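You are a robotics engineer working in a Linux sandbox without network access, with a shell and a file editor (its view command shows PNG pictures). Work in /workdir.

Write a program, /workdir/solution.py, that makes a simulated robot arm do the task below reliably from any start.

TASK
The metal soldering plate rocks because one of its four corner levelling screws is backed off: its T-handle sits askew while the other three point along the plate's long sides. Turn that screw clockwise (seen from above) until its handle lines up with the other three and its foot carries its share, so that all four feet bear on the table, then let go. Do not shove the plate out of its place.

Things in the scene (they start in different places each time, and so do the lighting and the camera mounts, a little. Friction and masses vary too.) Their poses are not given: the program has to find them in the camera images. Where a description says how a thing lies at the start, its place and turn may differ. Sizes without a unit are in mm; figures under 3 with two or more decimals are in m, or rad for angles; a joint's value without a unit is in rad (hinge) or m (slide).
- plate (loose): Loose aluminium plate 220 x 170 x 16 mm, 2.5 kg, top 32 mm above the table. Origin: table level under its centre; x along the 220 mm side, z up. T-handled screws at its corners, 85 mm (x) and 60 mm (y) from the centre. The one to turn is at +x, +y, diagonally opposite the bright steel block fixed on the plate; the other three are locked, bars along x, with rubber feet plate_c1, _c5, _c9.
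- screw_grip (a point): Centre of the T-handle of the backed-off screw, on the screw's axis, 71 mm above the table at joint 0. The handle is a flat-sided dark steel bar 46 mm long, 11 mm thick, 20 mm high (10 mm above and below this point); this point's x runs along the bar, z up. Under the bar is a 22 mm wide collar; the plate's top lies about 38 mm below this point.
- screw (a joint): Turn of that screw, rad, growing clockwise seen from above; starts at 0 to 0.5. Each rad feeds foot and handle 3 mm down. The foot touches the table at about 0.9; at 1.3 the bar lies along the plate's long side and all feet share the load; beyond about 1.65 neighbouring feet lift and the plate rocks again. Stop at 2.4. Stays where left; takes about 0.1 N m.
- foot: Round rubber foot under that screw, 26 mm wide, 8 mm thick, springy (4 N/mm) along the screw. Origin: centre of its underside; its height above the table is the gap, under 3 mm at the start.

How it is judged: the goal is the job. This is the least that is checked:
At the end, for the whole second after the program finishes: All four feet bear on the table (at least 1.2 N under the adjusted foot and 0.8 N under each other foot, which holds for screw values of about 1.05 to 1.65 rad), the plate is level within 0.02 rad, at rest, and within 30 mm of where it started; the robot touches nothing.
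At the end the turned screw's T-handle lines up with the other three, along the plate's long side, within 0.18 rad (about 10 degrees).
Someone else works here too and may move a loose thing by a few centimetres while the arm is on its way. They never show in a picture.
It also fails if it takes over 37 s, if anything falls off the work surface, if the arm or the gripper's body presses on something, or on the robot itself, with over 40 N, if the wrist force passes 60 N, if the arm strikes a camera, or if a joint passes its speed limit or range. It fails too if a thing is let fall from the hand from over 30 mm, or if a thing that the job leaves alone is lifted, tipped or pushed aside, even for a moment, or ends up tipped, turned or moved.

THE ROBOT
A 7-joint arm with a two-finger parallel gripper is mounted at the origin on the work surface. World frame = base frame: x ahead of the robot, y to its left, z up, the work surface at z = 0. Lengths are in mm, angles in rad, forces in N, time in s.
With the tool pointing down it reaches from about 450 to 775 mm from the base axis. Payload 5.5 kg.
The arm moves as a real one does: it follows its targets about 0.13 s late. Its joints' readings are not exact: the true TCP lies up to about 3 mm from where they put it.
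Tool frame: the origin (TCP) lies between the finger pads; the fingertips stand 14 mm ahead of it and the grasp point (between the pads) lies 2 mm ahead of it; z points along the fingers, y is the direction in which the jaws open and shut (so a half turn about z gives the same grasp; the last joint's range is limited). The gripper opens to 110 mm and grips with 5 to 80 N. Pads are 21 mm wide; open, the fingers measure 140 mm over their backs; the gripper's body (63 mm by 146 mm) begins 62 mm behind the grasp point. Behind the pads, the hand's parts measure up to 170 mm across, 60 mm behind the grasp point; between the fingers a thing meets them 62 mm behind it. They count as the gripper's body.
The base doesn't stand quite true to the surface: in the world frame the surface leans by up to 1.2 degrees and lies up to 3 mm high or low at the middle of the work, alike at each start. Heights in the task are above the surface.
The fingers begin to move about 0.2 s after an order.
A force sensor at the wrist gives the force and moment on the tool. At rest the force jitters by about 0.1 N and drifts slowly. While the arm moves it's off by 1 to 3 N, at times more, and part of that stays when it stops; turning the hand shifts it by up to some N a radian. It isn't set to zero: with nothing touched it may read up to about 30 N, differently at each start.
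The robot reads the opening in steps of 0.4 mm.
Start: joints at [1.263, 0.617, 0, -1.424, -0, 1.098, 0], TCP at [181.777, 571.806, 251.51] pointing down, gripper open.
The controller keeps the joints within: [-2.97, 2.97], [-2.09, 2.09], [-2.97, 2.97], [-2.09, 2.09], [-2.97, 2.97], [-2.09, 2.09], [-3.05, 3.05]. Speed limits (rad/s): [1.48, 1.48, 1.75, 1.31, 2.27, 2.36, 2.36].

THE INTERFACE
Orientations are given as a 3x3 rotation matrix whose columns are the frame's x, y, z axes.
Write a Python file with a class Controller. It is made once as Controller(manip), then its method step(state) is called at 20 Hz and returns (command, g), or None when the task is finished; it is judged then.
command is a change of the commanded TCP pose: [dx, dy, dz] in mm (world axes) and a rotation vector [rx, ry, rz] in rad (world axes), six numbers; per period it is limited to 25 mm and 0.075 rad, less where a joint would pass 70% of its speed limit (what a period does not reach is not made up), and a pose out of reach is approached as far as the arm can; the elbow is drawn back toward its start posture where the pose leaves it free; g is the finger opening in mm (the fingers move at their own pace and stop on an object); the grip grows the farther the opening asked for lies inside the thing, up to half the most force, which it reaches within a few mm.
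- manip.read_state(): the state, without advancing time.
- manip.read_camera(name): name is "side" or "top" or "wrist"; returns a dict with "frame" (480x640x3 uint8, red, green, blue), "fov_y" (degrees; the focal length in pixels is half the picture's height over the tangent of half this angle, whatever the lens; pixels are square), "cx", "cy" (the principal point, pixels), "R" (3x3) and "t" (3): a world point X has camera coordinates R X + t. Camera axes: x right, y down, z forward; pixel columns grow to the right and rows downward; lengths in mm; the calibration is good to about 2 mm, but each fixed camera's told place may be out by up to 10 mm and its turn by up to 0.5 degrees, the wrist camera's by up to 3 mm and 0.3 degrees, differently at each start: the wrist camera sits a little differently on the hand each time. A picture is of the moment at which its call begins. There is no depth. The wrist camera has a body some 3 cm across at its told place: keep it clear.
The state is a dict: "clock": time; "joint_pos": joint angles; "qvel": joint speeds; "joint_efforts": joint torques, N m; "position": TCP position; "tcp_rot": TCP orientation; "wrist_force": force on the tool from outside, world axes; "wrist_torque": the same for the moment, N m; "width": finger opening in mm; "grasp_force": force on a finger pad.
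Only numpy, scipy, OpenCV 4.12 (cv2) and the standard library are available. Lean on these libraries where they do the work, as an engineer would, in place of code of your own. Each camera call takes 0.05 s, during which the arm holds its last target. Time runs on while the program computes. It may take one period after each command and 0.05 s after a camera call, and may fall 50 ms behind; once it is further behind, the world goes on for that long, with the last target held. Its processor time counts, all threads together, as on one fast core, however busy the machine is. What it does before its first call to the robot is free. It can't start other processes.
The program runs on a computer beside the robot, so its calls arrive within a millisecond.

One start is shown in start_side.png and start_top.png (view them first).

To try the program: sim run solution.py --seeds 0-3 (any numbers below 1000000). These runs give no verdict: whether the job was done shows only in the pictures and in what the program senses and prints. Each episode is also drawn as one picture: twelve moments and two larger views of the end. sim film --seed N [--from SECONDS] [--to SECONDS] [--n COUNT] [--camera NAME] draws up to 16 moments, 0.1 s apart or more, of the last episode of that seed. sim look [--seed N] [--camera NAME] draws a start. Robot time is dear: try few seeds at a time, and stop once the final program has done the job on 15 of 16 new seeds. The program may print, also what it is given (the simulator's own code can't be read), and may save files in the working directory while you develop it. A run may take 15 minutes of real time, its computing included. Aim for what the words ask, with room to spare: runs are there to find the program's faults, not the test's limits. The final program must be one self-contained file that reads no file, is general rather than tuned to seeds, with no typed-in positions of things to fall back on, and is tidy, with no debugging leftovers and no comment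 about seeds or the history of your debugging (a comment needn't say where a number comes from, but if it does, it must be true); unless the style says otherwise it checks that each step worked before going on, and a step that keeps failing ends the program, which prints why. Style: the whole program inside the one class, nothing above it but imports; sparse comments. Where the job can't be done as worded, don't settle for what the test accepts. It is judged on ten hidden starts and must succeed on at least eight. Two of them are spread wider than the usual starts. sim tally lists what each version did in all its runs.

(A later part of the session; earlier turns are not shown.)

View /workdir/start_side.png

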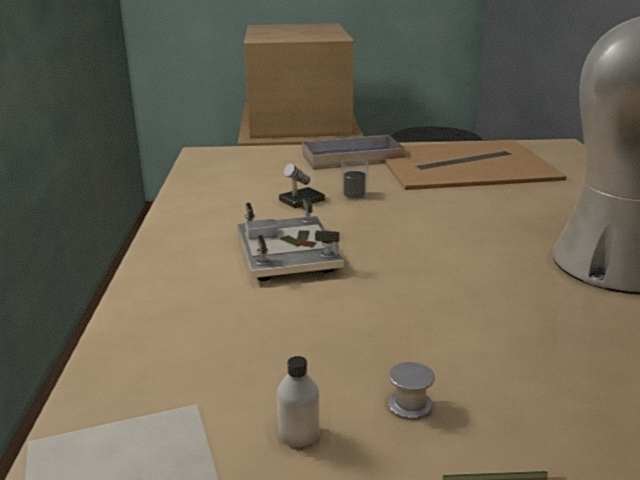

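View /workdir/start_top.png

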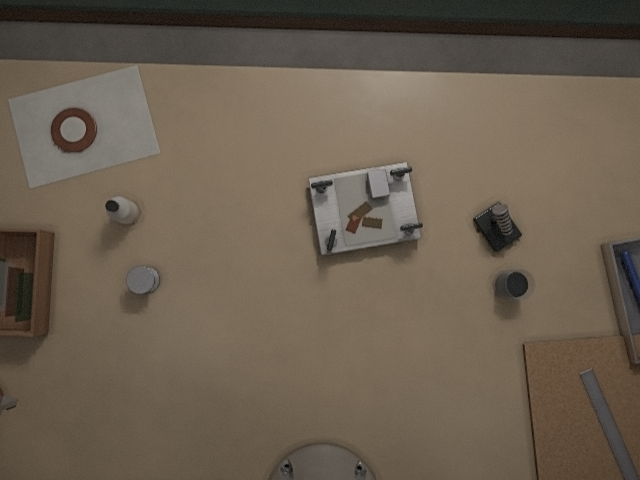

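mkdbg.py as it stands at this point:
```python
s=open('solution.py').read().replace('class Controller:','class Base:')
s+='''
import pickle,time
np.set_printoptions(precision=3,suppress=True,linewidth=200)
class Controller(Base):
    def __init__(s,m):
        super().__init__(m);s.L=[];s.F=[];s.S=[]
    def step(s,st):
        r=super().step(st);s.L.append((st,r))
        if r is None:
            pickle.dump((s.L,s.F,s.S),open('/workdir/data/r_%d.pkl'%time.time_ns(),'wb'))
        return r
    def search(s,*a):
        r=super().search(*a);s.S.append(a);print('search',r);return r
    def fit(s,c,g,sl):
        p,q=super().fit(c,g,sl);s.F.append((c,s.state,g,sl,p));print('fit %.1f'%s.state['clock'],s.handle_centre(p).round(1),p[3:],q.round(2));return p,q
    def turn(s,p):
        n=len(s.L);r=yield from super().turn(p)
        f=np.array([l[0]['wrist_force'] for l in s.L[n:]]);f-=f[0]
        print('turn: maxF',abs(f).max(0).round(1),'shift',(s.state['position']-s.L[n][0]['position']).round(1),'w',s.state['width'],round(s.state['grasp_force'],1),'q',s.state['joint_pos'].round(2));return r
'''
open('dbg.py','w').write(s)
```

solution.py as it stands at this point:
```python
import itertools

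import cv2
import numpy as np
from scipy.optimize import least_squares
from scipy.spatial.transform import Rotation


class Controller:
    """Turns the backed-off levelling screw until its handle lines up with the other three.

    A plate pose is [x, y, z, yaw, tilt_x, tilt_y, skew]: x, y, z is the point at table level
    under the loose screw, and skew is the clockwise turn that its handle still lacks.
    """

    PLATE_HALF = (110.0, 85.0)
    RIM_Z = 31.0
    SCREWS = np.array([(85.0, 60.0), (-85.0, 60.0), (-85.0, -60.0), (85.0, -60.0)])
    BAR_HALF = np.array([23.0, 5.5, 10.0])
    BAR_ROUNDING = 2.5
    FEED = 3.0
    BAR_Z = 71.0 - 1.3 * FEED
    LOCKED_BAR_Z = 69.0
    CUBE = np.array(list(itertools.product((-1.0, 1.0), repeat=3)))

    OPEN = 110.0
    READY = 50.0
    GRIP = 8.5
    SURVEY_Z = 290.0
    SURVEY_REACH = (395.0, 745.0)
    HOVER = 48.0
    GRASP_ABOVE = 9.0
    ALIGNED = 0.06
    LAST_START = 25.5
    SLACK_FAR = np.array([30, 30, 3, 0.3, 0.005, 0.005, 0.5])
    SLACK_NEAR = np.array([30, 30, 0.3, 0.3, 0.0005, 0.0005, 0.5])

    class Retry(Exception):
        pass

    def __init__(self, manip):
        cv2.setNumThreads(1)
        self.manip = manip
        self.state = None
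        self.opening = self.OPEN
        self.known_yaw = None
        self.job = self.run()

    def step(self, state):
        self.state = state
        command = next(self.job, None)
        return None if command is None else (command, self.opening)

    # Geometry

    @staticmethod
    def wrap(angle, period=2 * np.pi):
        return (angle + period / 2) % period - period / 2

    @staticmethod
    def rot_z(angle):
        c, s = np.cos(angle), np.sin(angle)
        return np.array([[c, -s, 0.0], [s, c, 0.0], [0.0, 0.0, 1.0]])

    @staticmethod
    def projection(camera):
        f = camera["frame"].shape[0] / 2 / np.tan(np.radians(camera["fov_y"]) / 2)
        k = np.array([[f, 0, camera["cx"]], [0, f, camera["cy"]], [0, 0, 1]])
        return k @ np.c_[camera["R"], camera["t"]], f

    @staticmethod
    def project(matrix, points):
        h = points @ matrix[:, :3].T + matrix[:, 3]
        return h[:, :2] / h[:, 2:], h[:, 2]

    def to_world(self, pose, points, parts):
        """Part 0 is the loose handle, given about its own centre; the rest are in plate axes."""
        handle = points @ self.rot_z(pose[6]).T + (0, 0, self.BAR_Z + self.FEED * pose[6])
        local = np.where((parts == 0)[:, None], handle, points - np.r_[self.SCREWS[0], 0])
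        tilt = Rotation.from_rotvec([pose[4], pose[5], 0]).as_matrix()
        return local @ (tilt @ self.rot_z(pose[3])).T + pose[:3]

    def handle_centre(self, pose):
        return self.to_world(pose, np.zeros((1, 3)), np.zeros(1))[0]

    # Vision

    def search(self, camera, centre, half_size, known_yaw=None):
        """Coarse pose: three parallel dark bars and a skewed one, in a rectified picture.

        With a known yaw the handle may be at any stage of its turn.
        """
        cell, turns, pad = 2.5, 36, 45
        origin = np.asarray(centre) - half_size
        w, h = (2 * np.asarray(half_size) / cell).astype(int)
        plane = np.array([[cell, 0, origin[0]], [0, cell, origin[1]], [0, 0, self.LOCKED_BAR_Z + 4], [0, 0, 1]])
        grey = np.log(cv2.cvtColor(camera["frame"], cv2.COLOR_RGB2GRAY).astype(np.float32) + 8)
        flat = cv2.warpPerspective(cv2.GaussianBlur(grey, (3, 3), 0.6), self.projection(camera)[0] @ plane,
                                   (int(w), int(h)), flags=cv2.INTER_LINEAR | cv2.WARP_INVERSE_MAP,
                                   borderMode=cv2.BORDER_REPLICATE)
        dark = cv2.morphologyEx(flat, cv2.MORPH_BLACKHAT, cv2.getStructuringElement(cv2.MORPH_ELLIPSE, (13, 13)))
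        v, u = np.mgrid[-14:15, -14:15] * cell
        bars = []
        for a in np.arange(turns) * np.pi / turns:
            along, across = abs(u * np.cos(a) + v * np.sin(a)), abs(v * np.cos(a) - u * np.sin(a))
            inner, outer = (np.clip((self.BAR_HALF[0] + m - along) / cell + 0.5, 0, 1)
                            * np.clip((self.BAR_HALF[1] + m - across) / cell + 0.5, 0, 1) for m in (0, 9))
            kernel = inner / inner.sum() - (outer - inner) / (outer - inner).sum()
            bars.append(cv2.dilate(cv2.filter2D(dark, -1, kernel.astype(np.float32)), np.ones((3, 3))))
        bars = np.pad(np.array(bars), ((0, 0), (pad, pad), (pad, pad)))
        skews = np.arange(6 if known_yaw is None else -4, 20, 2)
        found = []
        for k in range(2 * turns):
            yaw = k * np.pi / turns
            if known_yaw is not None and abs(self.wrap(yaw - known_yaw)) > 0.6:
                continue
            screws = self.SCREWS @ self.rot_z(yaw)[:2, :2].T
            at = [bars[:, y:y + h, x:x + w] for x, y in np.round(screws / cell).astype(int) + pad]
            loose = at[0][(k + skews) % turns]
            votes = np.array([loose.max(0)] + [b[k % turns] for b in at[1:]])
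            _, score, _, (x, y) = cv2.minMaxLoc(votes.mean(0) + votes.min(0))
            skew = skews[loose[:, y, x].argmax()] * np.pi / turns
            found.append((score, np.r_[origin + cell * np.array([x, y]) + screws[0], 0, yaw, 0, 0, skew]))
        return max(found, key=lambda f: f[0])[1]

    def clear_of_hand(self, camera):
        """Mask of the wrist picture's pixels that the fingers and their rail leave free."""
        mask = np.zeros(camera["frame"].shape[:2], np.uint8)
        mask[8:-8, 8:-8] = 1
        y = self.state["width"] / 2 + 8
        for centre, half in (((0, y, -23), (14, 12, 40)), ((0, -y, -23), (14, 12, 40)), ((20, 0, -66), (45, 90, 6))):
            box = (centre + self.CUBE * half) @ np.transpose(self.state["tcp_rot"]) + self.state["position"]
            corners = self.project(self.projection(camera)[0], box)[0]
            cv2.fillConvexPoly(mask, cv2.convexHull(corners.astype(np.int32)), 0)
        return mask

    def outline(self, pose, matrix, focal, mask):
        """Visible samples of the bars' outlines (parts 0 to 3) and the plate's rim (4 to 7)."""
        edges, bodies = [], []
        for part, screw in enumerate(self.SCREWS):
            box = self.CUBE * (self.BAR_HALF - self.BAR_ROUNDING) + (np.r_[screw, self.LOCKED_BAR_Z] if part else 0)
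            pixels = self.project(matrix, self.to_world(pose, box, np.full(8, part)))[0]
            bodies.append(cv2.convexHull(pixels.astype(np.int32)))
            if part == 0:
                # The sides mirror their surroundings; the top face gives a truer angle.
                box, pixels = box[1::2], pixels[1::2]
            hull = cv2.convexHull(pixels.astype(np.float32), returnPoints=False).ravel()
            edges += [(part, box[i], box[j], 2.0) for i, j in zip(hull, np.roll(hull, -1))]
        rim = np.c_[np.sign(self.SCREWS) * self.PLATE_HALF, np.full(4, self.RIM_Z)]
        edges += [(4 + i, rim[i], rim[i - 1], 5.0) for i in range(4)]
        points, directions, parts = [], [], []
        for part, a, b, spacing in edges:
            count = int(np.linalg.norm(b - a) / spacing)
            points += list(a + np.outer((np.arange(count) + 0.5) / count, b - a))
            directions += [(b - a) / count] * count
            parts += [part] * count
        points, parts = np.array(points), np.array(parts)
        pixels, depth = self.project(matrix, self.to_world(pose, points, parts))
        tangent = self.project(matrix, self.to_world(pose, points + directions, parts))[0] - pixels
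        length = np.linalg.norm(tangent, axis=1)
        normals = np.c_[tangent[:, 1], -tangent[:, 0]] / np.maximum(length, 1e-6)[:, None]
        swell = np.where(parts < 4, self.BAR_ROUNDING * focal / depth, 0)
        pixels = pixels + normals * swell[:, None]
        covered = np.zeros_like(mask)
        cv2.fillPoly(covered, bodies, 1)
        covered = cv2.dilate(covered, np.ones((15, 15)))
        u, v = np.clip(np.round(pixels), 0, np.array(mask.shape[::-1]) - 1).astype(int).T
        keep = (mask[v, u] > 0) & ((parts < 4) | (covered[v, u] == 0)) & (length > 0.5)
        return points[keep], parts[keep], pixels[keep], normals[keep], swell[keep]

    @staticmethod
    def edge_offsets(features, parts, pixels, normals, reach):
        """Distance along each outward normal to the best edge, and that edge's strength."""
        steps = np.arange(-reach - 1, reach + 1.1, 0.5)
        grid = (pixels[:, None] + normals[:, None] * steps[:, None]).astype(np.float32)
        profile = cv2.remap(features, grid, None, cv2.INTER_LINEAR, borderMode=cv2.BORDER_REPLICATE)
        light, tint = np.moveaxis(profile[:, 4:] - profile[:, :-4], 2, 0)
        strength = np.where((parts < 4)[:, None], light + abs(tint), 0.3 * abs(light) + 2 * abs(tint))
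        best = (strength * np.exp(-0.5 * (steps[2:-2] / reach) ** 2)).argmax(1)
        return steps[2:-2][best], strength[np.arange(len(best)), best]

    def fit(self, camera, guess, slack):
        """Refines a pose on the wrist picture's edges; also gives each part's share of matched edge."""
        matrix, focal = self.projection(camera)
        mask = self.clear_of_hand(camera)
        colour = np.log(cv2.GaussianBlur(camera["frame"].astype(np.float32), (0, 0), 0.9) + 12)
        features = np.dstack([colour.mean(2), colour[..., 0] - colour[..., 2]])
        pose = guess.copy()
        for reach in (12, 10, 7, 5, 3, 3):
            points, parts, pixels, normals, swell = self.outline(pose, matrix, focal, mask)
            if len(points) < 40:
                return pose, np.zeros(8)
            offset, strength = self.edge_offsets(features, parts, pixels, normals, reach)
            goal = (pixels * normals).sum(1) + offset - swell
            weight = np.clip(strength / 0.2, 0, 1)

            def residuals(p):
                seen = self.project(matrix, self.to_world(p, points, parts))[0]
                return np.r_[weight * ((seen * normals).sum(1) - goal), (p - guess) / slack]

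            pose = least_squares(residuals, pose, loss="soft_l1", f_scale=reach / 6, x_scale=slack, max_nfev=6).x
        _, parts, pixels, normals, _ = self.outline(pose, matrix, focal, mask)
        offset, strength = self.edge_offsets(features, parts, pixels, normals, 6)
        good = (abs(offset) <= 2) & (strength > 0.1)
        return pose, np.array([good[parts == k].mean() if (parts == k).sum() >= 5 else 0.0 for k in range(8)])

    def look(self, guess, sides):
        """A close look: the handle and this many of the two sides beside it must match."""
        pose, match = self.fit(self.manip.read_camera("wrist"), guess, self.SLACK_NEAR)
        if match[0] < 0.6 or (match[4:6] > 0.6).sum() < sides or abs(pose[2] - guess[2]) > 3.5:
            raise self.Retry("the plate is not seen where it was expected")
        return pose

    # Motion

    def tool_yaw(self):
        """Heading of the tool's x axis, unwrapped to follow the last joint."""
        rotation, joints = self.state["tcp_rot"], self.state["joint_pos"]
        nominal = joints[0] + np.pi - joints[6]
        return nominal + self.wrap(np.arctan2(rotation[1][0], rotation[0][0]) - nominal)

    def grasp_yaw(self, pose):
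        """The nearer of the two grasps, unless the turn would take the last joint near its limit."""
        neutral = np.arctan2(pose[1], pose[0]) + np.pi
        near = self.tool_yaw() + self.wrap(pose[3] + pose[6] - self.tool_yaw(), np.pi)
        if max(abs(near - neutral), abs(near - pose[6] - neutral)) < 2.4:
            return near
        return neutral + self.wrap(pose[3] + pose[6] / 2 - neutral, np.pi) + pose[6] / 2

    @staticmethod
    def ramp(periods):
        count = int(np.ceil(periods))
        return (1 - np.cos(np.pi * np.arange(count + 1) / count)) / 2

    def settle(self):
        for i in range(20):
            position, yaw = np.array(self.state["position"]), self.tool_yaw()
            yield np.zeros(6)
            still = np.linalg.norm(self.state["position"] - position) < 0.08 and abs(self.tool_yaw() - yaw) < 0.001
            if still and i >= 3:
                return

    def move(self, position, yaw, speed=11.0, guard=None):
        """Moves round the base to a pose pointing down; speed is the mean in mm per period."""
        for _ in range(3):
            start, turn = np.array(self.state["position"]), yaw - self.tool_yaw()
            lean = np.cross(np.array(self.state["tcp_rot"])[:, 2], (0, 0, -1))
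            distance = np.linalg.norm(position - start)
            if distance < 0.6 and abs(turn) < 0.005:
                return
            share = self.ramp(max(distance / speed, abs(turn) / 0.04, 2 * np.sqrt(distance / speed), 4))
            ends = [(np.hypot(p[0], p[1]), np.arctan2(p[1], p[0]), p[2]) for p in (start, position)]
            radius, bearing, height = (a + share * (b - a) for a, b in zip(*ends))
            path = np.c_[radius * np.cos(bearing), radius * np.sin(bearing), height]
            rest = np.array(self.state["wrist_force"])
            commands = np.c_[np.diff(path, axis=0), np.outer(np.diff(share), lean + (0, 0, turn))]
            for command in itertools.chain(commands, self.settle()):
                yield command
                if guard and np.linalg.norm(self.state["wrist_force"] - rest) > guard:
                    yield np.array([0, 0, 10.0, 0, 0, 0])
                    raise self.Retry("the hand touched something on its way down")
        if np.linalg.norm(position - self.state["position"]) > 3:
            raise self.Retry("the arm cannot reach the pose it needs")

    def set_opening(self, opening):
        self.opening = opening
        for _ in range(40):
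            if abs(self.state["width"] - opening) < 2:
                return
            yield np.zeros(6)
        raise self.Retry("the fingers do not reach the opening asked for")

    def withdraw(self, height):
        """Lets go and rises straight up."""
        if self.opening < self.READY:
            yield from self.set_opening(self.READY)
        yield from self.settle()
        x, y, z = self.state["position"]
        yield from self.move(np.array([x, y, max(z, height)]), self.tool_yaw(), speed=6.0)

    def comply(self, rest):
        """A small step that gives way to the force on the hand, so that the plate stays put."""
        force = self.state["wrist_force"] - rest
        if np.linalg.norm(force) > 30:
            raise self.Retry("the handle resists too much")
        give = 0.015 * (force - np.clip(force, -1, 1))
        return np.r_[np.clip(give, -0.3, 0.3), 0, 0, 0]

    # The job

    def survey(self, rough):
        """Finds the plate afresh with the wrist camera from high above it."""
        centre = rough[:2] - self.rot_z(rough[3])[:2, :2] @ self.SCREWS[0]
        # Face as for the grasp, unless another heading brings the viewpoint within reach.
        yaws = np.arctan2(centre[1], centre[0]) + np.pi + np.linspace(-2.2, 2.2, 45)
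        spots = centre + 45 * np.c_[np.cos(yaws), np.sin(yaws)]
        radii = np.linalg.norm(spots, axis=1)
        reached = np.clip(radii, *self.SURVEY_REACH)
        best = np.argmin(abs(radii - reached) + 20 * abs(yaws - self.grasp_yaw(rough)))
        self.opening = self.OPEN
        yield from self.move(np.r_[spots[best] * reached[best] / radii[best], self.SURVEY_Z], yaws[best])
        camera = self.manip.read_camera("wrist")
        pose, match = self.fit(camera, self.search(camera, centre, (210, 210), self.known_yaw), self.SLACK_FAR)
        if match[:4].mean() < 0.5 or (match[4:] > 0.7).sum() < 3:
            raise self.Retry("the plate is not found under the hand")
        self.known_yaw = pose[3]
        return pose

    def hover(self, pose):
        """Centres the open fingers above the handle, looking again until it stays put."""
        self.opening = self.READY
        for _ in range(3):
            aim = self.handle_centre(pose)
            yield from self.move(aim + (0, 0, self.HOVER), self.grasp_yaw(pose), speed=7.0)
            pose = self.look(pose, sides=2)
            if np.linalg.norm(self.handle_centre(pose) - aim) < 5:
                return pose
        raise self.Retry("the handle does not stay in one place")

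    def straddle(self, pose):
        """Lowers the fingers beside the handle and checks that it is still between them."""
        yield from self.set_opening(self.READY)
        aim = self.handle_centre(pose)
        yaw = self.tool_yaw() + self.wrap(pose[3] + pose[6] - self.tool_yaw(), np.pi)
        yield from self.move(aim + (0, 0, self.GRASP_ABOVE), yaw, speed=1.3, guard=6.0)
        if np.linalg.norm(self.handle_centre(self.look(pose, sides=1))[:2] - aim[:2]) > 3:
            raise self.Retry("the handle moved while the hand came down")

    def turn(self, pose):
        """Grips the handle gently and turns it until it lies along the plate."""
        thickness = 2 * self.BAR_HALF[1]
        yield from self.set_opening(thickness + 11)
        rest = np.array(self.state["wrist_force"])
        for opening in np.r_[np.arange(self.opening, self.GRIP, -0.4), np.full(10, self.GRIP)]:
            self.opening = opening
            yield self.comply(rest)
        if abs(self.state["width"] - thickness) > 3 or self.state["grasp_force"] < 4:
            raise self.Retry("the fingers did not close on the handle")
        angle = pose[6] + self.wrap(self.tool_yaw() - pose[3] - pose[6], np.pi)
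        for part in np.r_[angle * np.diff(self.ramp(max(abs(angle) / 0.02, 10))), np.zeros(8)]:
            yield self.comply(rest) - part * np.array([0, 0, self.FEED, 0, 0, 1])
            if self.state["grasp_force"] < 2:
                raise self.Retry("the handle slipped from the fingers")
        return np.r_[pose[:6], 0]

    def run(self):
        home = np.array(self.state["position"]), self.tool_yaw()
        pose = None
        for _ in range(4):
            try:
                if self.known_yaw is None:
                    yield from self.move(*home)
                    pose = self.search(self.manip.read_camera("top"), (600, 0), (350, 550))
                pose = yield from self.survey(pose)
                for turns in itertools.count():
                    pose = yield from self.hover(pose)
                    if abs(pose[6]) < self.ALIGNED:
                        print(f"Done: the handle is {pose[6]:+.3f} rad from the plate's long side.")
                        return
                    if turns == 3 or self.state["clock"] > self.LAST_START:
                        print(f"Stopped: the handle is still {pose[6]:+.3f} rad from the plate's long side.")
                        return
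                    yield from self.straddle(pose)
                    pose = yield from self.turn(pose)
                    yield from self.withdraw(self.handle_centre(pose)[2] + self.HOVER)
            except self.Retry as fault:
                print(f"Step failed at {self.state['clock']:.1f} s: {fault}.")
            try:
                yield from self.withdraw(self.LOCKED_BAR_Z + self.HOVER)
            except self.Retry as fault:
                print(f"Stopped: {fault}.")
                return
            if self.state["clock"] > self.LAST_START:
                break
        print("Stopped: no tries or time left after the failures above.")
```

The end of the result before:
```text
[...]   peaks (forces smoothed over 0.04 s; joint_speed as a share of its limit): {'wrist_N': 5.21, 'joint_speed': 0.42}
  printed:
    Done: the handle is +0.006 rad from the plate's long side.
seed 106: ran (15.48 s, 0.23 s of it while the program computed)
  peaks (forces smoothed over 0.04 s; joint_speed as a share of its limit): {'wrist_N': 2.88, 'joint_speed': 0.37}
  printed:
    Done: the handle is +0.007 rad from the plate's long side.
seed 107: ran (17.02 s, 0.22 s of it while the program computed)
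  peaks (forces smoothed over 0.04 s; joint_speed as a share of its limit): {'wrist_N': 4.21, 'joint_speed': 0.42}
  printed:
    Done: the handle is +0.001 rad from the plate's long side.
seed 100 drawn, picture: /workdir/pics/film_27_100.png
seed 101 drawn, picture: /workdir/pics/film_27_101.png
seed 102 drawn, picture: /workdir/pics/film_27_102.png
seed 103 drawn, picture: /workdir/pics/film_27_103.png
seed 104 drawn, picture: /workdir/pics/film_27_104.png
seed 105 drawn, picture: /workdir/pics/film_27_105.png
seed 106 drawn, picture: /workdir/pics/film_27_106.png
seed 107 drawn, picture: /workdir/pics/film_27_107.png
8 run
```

```bash
cd /workdir; python3 mkdbg.py; cp dbg.py f3.py; cat >> f3.py <<'E'
    def comply(s,r):
        print(round(s.opening,1),s.state['width'],round(s.state['grasp_force'],1),(s.state['wrist_force']-r).round(1));return super().comply(r)
    def withdraw(s,h):
        s.job=iter(());yield np.zeros(6)
E
sim run f3.py --seeds 102
```

View /workdir/pics/film_27_102.png

```text
seed 102: ran (11.17 s, 0.32 s of it while the program computed)
  peaks (forces smoothed over 0.04 s; joint_speed as a share of its limit): {'wrist_N': 1.25, 'joint_speed': 0.31}
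  printed:
    search [547.455 -36.575   0.      4.974   0.      0.      0.873]
    search [542.455 -44.075   0.      4.974   0.      0.      1.047]
    fit 3.3 [543.5 -43.1  63.6] [ 4.989  0.008 -0.     0.967] [0.98 1.   0.7  0.88 1.   1.   1.   1.  ]
    fit 5.4 [542.3 -42.4  63.3] [ 4.992  0.008 -0.     0.952] [1.   0.   0.   0.   1.   0.95 0.   0.  ]
    fit 7.2 [541.2 -42.3  60.8] [ 4.991  0.008 -0.     0.951] [1. 0. 0. 0. 1. 1. 0. 0.]
    22.0 22.754 0.0 [0. 0. 0.]
    21.6 22.386999999999997 0.0 [ 0.1  0.2 -0.1]
    21.2 22.02 0.1 [ 0.   0.2 -0.1]
    20.8 22.02 0.2 [ 0.1  0.5 -0.2]
    20.4 22.02 0.2 [ 0.1  0.4 -0. ]
    20.0 22.02 0.2 [0.1 0.5 0. ]
    19.6 21.653 0.8 [ 0.2  0.7 -0.2]
    19.2 21.285999999999998 2.8 [0.2 0.9 0. ]
    18.8 20.919 5.8 [0.2 0.8 0. ]
    18.4 20.919 10.3 [ 0.2  0.6 -0.1]
    18.0 20.551999999999996 15.5 [ 0.3  0.9 -0. ]
    17.6 20.185 21.2 [0.4 0.9 0. ]
    17.2 19.817999999999998 27.2 [0.3 0.9 0.1]
    16.8 19.817999999999998 33.5 [0.3 1.  0.2]
    16.4 19.451 40.0 [0.5 1.1 0.2]
    16.0 19.451 40.0 [0.3 1.2 0.2]
    15.6 19.451 40.0 [0.3 1.1 0.1]
    15.2 19.451 40.0 [0.4 1.  0.1]
    14.8 19.451 40.0 [0.4 1.  0.1]
    14.4 19.451 40.0 [0.3 1.1 0.2]
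    14.0 19.451 40.0 [0.5 1.1 0.4]
    13.6 19.451 40.0 [0.2 1.  0.4]
    13.2 19.451 40.0 [0.3 0.9 0.3]
    12.8 19.451 40.0 [0.2 0.9 0.4]
    12.4 19.451 40.0 [0.3 0.9 0.4]
    12.0 19.451 40.0 [0.3 1.  0.6]
    11.6 19.451 40.0 [0.2 1.  0.3]
    11.2 19.451 40.0 [0.2 1.  0.5]
    10.8 19.451 40.0 [0.2 1.  0.4]
    10.4 19.451 40.0 [0.2 0.9 0.5]
    10.0 19.451 40.0 [0.3 0.9 0.5]
    9.6 19.451 40.0 [0.3 1.  0.6]
    9.2 19.451 40.0 [0.2 0.9 0.4]
    8.8 19.451 40.0 [0.3 0.9 0.6]
    8.5 19.451 40.0 [0.3 0.9 0.6]
    8.5 19.451 40.0 [0.4 1.  0.6]
    8.5 19.451 40.0 [0.3 0.9 0.6]
    8.5 19.451 40.0 [0.2 1.  0.8]
    8.5 19.451 40.0 [0.3 0.9 0.8]
    8.5 19.451 40.0 [0.2 0.9 0.8]
    8.5 19.451 40.0 [0.4 1.  0.8]
    8.5 19.451 40.0 [0.3 0.9 0.6]
    8.5 19.451 40.0 [0.2 1.1 0.7]
    8.5 19.451 40.0 [0.2 1.  0.7]
    Step failed at 9.8 s: the fingers did not close on the handle.
seed 102 drawn, picture: /workdir/pics/film_28_102.png
1 run
```

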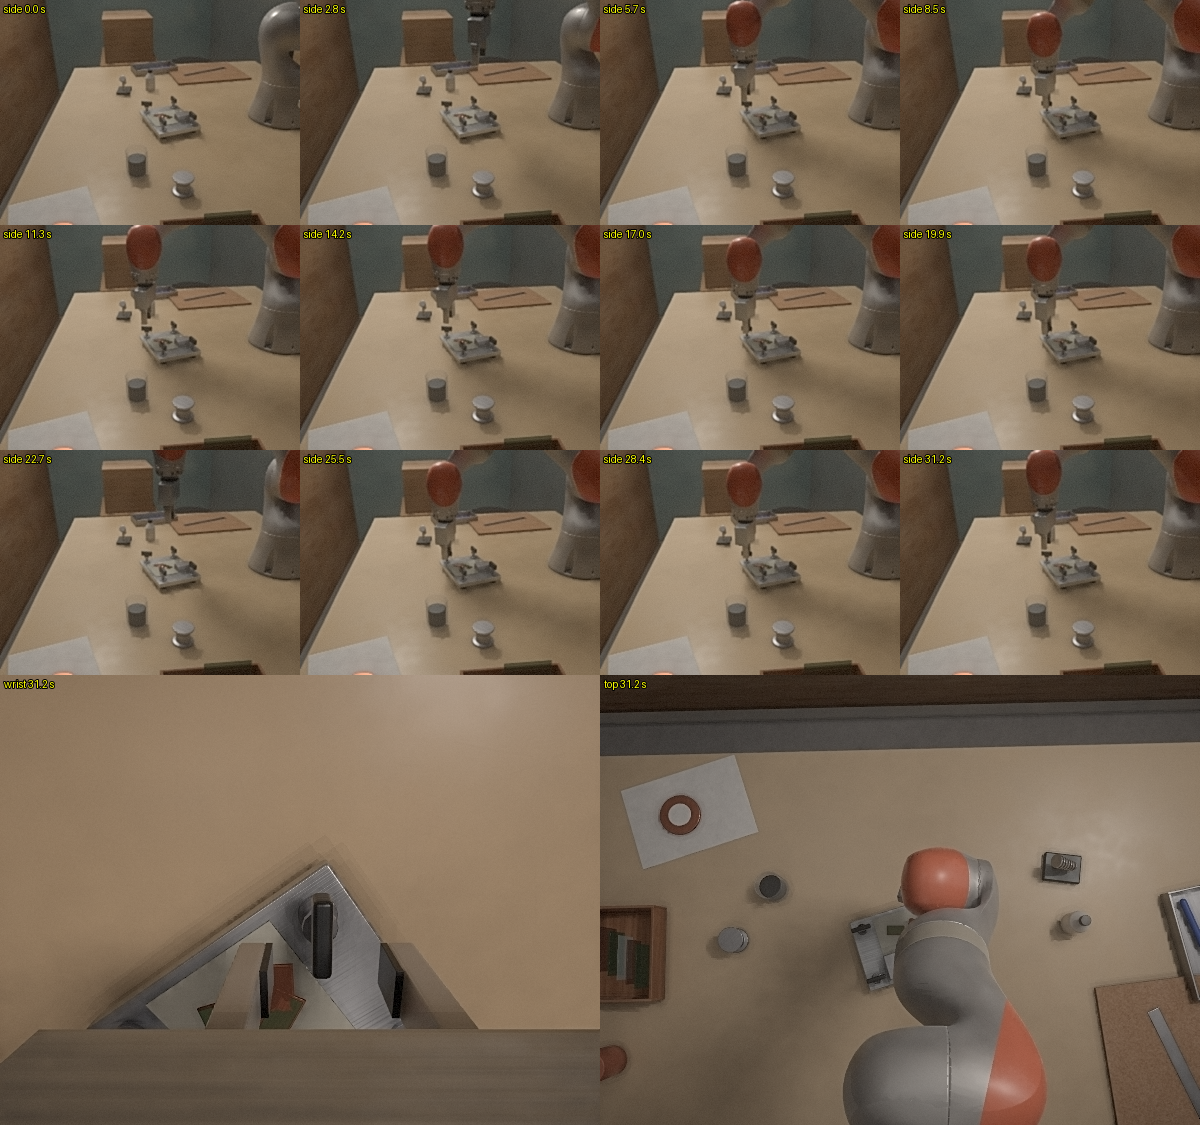

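```bash
cd /workdir; python3 - <<'E'
s=open('solution.py').read()
def rep(a,b):
    global s
    assert a in s,a
    s=s.replace(a,b)
a=s.index("    def turn(self");b=s.index("        angle = pose[6] + self.wrap")
s=s[:a]+'''    def grip(self):
        """Closes gently on the bar, rising if the collar is in the way; gives the force at rest."""
        thickness = 2 * self.BAR_HALF[1]
        for _ in range(3):
            yield from self.set_opening(self.COLLAR + 2)
            rest = np.array(self.state["wrist_force"])
            for opening in np.r_[np.arange(self.opening, self.GRIP, -0.4), np.full(10, self.GRIP)]:
                self.opening = opening
                yield self.comply(rest)
            if self.state["grasp_force"] < 4 or self.state["width"] < thickness - 3:
                break
            if self.state["width"] < thickness + 2:
                return rest
            yield from self.set_opening(self.COLLAR + 8)
            yield from self.move(self.state["position"] + np.array([0, 0, 4.0]), self.tool_yaw())
        raise self.Retry("the fingers did not close on the handle")

    def turn(self, pose):
        """Turns the handle until it lies along the plate, following it down its thread."""
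        rest = yield from self.grip()
'''+s[b:]
rep("    FEED = 3.0\n","    COLLAR = 22.0\n    FEED = 3.0\n")
rep("GRASP_ABOVE = 9.0","GRASP_ABOVE = 13.0  # fingertips at about mid-height of the bar")
rep("HOVER = 48.0","HOVER = 50.0")
rep("guess[2]) > 3.5","guess[2]) > 5")
rep("aim[:2]) > 3:","aim[:2]) > 4:")
rep("LAST_START = 25.5","LAST_START = 25.0  # latest time at which a turn still fits in")
rep("        plane = np.array([[cell, 0, origin[0]], [0, cell, origin[1]], [0, 0, self.LOCKED_BAR_Z + 4], [0, 0, 1]])","        height = self.LOCKED_BAR_Z + 4\n        plane = np.array([[cell, 0, origin[0]], [0, cell, origin[1]], [0, 0, height], [0, 0, 1]])")
rep("    SLACK_FAR =","    # How far a fit may stray from its guess, per pose component.\n    SLACK_FAR =")
rep('''                    pose = self.search(self.manip.read_camera("top"), (600, 0), (350, 550))''','''                    pose = self.search(self.manip.read_camera("top"), *self.WORK_AREA)''')
rep("    OPEN = 110.0\n","    WORK_AREA = (600, 0), (350, 550)  # centre and half size of the area searched\n    OPEN = 110.0\n")
open('solution.py','w').write(s)
E
python3 mkdbg.py; cp dbg.py f4.py; echo "    GRASP_ABOVE = 9.0" >> f4.py; sim run f4.py --seeds 102; sim run dbg.py --seeds 102; cp dbg.py f5.py; echo "    GRASP_ABOVE = 16.0" >> f5.py;  sim run f5.py --seeds 12
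```

```text
seed 102: ran (19.02 s, 0.27 s of it while the program computed)
  peaks (forces smoothed over 0.04 s; joint_speed as a share of its limit): {'wrist_N': 2.62, 'joint_speed': 0.31}
  printed:
    search [547.455 -36.575   0.      4.974   0.      0.      0.873]
    search [542.455 -44.075   0.      4.974   0.      0.      1.047]
    fit 3.3 [543.5 -43.1  63.6] [ 4.989  0.008 -0.     0.967] [0.98 1.   0.7  0.88 1.   1.   1.   1.  ]
    fit 5.3 [542.2 -42.4  63.4] [ 4.991  0.008 -0.     0.951] [1.   0.   0.   0.   1.   0.95 0.   0.  ]
    fit 7.1 [541.2 -42.3  60.9] [ 4.991  0.008 -0.     0.953] [1.   0.   0.   0.   1.   0.93 0.   0.  ]
    turn: maxF [1.3 2.5 2.1] shift [0.1 0.7 0.9] w 10.642999999999999 40.0 q [ 0.03  0.79 -0.15 -1.69  0.17  0.67  1.09]
    fit 17.7 [542.  -42.6  60.9] [4.989 0.008 0.    0.002] [0.98 0.   0.   0.85 1.   1.   0.   1.  ]
    Done: the handle is +0.002 rad from the plate's long side.
seed 102 drawn, picture: /workdir/pics/film_29_102.png
1 run
seed 102: ran (15.82 s, 0.33 s of it while the program computed)
  peaks (forces smoothed over 0.04 s; joint_speed as a share of its limit): {'wrist_N': 2.81, 'joint_speed': 0.31}
  printed:
    search [547.455 -36.575   0.      4.974   0.      0.      0.873]
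    search [542.455 -44.075   0.      4.974   0.      0.      1.047]
    fit 3.3 [543.5 -43.1  63.6] [ 4.989  0.008 -0.     0.967] [0.98 1.   0.7  0.88 1.   1.   1.   1.  ]
    fit 5.3 [542.2 -42.4  63.4] [ 4.991  0.008 -0.     0.953] [1.   0.   0.   0.   1.   0.95 0.   0.  ]
    fit 7.0 [541.9 -42.3  63.3] [ 4.991  0.008 -0.     0.953] [1.   0.   0.   0.   1.   0.97 0.   0.  ]
    turn: maxF [1.1 2.3 2.1] shift [ 0.1  0.8 -3.1] w 10.642999999999999 40.0 q [ 0.04  0.79 -0.15 -1.69  0.18  0.67  1.08]
    fit 14.5 [542.2 -42.8  61.2] [ 4.989  0.008 -0.     0.006] [0.98 0.   0.   0.87 1.   1.   0.   1.  ]
    Done: the handle is +0.006 rad from the plate's long side.
seed 102 drawn, picture: /workdir/pics/film_30_102.png
1 run
seed 12: ran (16.11 s, 0.31 s of it while the program computed)
  peaks (forces smoothed over 0.04 s; joint_speed as a share of its limit): {'wrist_N': 3.16, 'joint_speed': 0.35}
  printed:
    search [541.319  81.174   0.      2.443   0.      0.      1.047]
    search [543.819  76.174   0.      2.443   0.      0.      1.222]
    fit 3.7 [545.   77.2  72.5] [ 2.443  0.009 -0.002  1.19 ] [0.83 0.92 1.   0.91 1.   1.   1.   1.  ]
    fit 5.4 [544.9  76.2  71.6] [ 2.447  0.009 -0.002  1.119] [0.96 0.71 0.   0.92 1.   1.   0.   1.  ]
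    fit 7.0 [545.1  76.   71.6] [ 2.446  0.009 -0.002  1.119] [0.91 0.   0.   0.93 1.   1.   0.   0.  ]
    turn: maxF [1.6 3.4 1.8] shift [-0.2 -1.1 -3.6] w 10.642999999999999 40.0 q [ 0.25  0.78 -0.16 -1.67  0.18  0.7   0.7 ]
    fit 14.8 [544.9  74.9  68.6] [ 2.451  0.009 -0.005 -0.001] [1.   0.   0.   1.   1.   1.   0.   0.75]
    Done: the handle is -0.001 rad from the plate's long side.
seed 12 drawn, picture: /workdir/pics/film_31_12.png
1 run
```

```bash
cd /workdir; sim run solution.py --seeds 200-207 | grep -v 'printed\|drawn'; sim run solution.py --seeds 208-215 | grep -v 'printed\|drawn'; python3 -c "
import glob,cv2,numpy as np
f=sorted(glob.glob('pics/film_*_2??.png'),key=lambda s:s[-7:]);im=[cv2.resize(cv2.imread(x)[675:,:600],(480,360),interpolation=cv2.INTER_AREA) for x in f]
cv2.imwrite('m.png',cv2.convertScaleAbs(np.vstack([np.hstack(im[i:i+4]) for i in range(0,16,4)]),alpha=1.3))"
```

View /workdir/m.png

```text
seed 200: ran (16.64 s, 0.34 s of it while the program computed)
  peaks (forces smoothed over 0.04 s; joint_speed as a share of its limit): {'wrist_N': 3.63, 'joint_speed': 0.4}
    Done: the handle is +0.002 rad from the plate's long side.
seed 201: ran (15.59 s, 0.34 s of it while the program computed)
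  peaks (forces smoothed over 0.04 s; joint_speed as a share of its limit): {'wrist_N': 2.82, 'joint_speed': 0.42}
    Done: the handle is -0.000 rad from the plate's long side.
seed 202: ran (17.19 s, 0.34 s of it while the program computed)
  peaks (forces smoothed over 0.04 s; joint_speed as a share of its limit): {'wrist_N': 3.7, 'joint_speed': 0.41}
    Done: the handle is +0.014 rad from the plate's long side.
seed 203: ran (16.78 s, 0.33 s of it while the program computed)
  peaks (forces smoothed over 0.04 s; joint_speed as a share of its limit): {'wrist_N': 4.14, 'joint_speed': 0.42}
    Done: the handle is +0.001 rad from the plate's long side.
seed 204: ran (17.12 s, 0.27 s of it while the program computed)
  peaks (forces smoothed over 0.04 s; joint_speed as a share of its limit): {'wrist_N': 3.74, 'joint_speed': 0.38}
    Done: the handle is -0.007 rad from the plate's long side.
seed 205: ran (16.71 s, 0.31 s of it while the program computed)
  peaks (forces smoothed over 0.04 s; joint_speed as a share of its limit): {'wrist_N': 4.26, 'joint_speed': 0.34}
    Done: the handle is +0.017 rad from the plate's long side.
seed 206: ran (15.69 s, 0.29 s of it while the program computed)
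  peaks (forces smoothed over 0.04 s; joint_speed as a share of its limit): {'wrist_N': 2.7, 'joint_speed': 0.43}
    Done: the handle is +0.005 rad from the plate's long side.
seed 207: ran (15.68 s, 0.33 s of it while the program computed)
  peaks (forces smoothed over 0.04 s; joint_speed as a share of its limit): {'wrist_N': 5.26, 'joint_speed': 0.3}
    Done: the handle is +0.012 rad from the plate's long side.
8 run
seed 208: ran (15.77 s, 0.33 s of it while the program computed)
  peaks (forces smoothed over 0.04 s; joint_speed as a share of its limit): {'wrist_N': 5.87, 'joint_speed': 0.48}
    Done: the handle is -0.011 rad from the plate's long side.
seed 209: ran (16.07 s, 0.33 s of it while the program computed)
  peaks (forces smoothed over 0.04 s; joint_speed as a share of its limit): {'wrist_N': 2.53, 'joint_speed': 0.32}
    Done: the handle is +0.022 rad from the plate's long side.
seed 210: ran (16.87 s, 0.33 s of it while the program computed)
  peaks (forces smoothed over 0.04 s; joint_speed as a share of its limit): {'wrist_N': 5.94, 'joint_speed': 0.37}
    Done: the handle is -0.002 rad from the plate's long side.
seed 211: ran (16.18 s, 0.33 s of it while the program computed)
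  peaks (forces smoothed over 0.04 s; joint_speed as a share of its limit): {'wrist_N': 3.41, 'joint_speed': 0.44}
    Done: the handle is +0.004 rad from the plate's long side.
seed 212: ran (17.56 s, 0.21 s of it while the program computed)
  peaks (forces smoothed over 0.04 s; joint_speed as a share of its limit): {'wrist_N': 4.21, 'joint_speed': 0.4}
    Done: the handle is +0.008 rad from the plate's long side.
seed 213: ran (16.12 s, 0.27 s of it while the program computed)
  peaks (forces smoothed over 0.04 s; joint_speed as a share of its limit): {'wrist_N': 3.62, 'joint_speed': 0.41}
    Done: the handle is +0.001 rad from the plate's long side.
seed 214: ran (16.17 s, 0.32 s of it while the program computed)
  peaks (forces smoothed over 0.04 s; joint_speed as a share of its limit): {'wrist_N': 4.81, 'joint_speed': 0.55}
    Done: the handle is +0.004 rad from the plate's long side.
seed 215: ran (16.18 s, 0.28 s of it while the program computed)
  peaks (forces smoothed over 0.04 s; joint_speed as a share of its limit): {'wrist_N': 2.59, 'joint_speed': 0.38}
    Done: the handle is +0.005 rad from the plate's long side.
8 run
```

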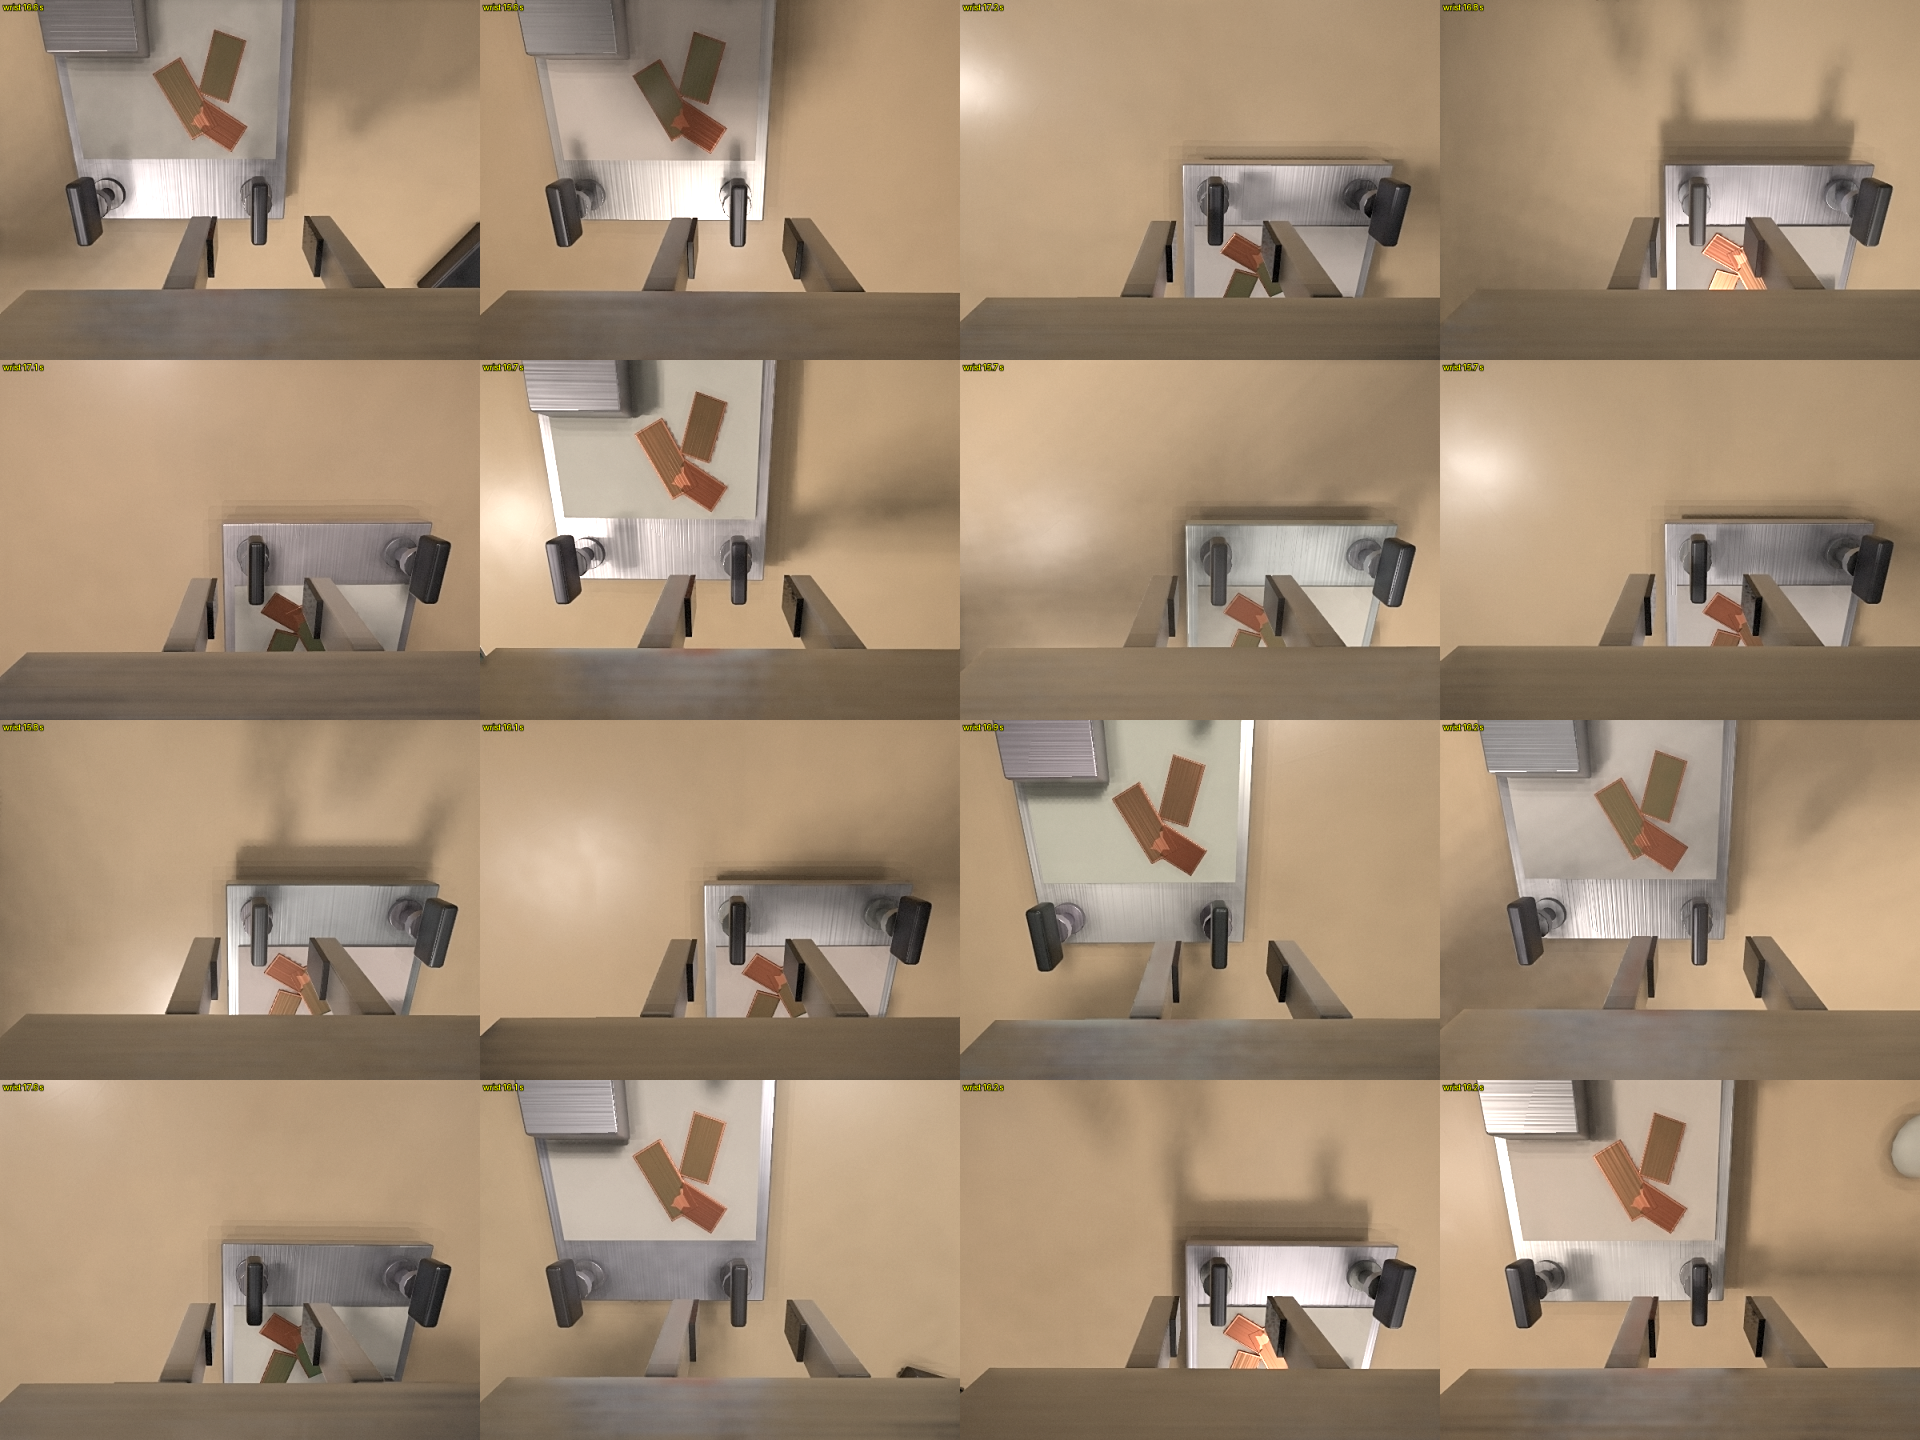

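```bash
cd /workdir; rm -rf f?.py t?.py dbg.py mkdbg.py probe.py explore.py m.png data __pycache__; sim tally; ls
```

```text
version 1, probe.py: 4 runs, on seeds 1-4; peak wrist force 0 N, highest fall 0 mm, largest shift of a thing to be left alone 0 mm
version 2, explore.py: 4 runs, on seeds 3-6; peak wrist force 4 N, highest fall 0 mm, largest shift of a thing to be left alone 0 mm
version 3, dbg.py: 3 runs, on seeds 3-5; peak wrist force 5 N, highest fall 0 mm, largest shift of a thing to be left alone 0 mm
version 4, dbg.py: 6 runs, on seeds 7-12; peak wrist force 5 N, highest fall 0 mm, largest shift of a thing to be left alone 1 mm
version 5, f1.py: 1 runs, on seeds 13; peak wrist force 5 N, highest fall 0 mm, largest shift of a thing to be left alone 0 mm
version 6, f2.py: 1 runs, on seeds 14; peak wrist force 13 N, highest fall 0 mm, largest shift of a thing to be left alone 1 mm
version 7, solution.py: 8 runs, on seeds 100-107; peak wrist force 5 N, highest fall 0 mm, largest shift of a thing to be left alone 1 mm
version 8, f3.py: 1 runs, on seeds 102; peak wrist force 1 N, highest fall 0 mm, largest shift of a thing to be left alone 0 mm
version 9, f4.py: 1 runs, on seeds 102; peak wrist force 3 N, highest fall 0 mm, largest shift of a thing to be left alone 0 mm
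version 10, dbg.py: 1 runs, on seeds 102; peak wrist force 3 N, highest fall 0 mm, largest shift of a thing to be left alone 0 mm
version 11, f5.py: 1 runs, on seeds 12; peak wrist force 3 N, highest fall 0 mm, largest shift of a thing to be left alone 0 mm
version 12, solution.py as it stands: 16 runs, on seeds 200-215; peak wrist force 6 N, highest fall 0 mm, largest shift of a thing to be left alone 1 mm
pics
solution.py
start_side.png
start_top.png
```

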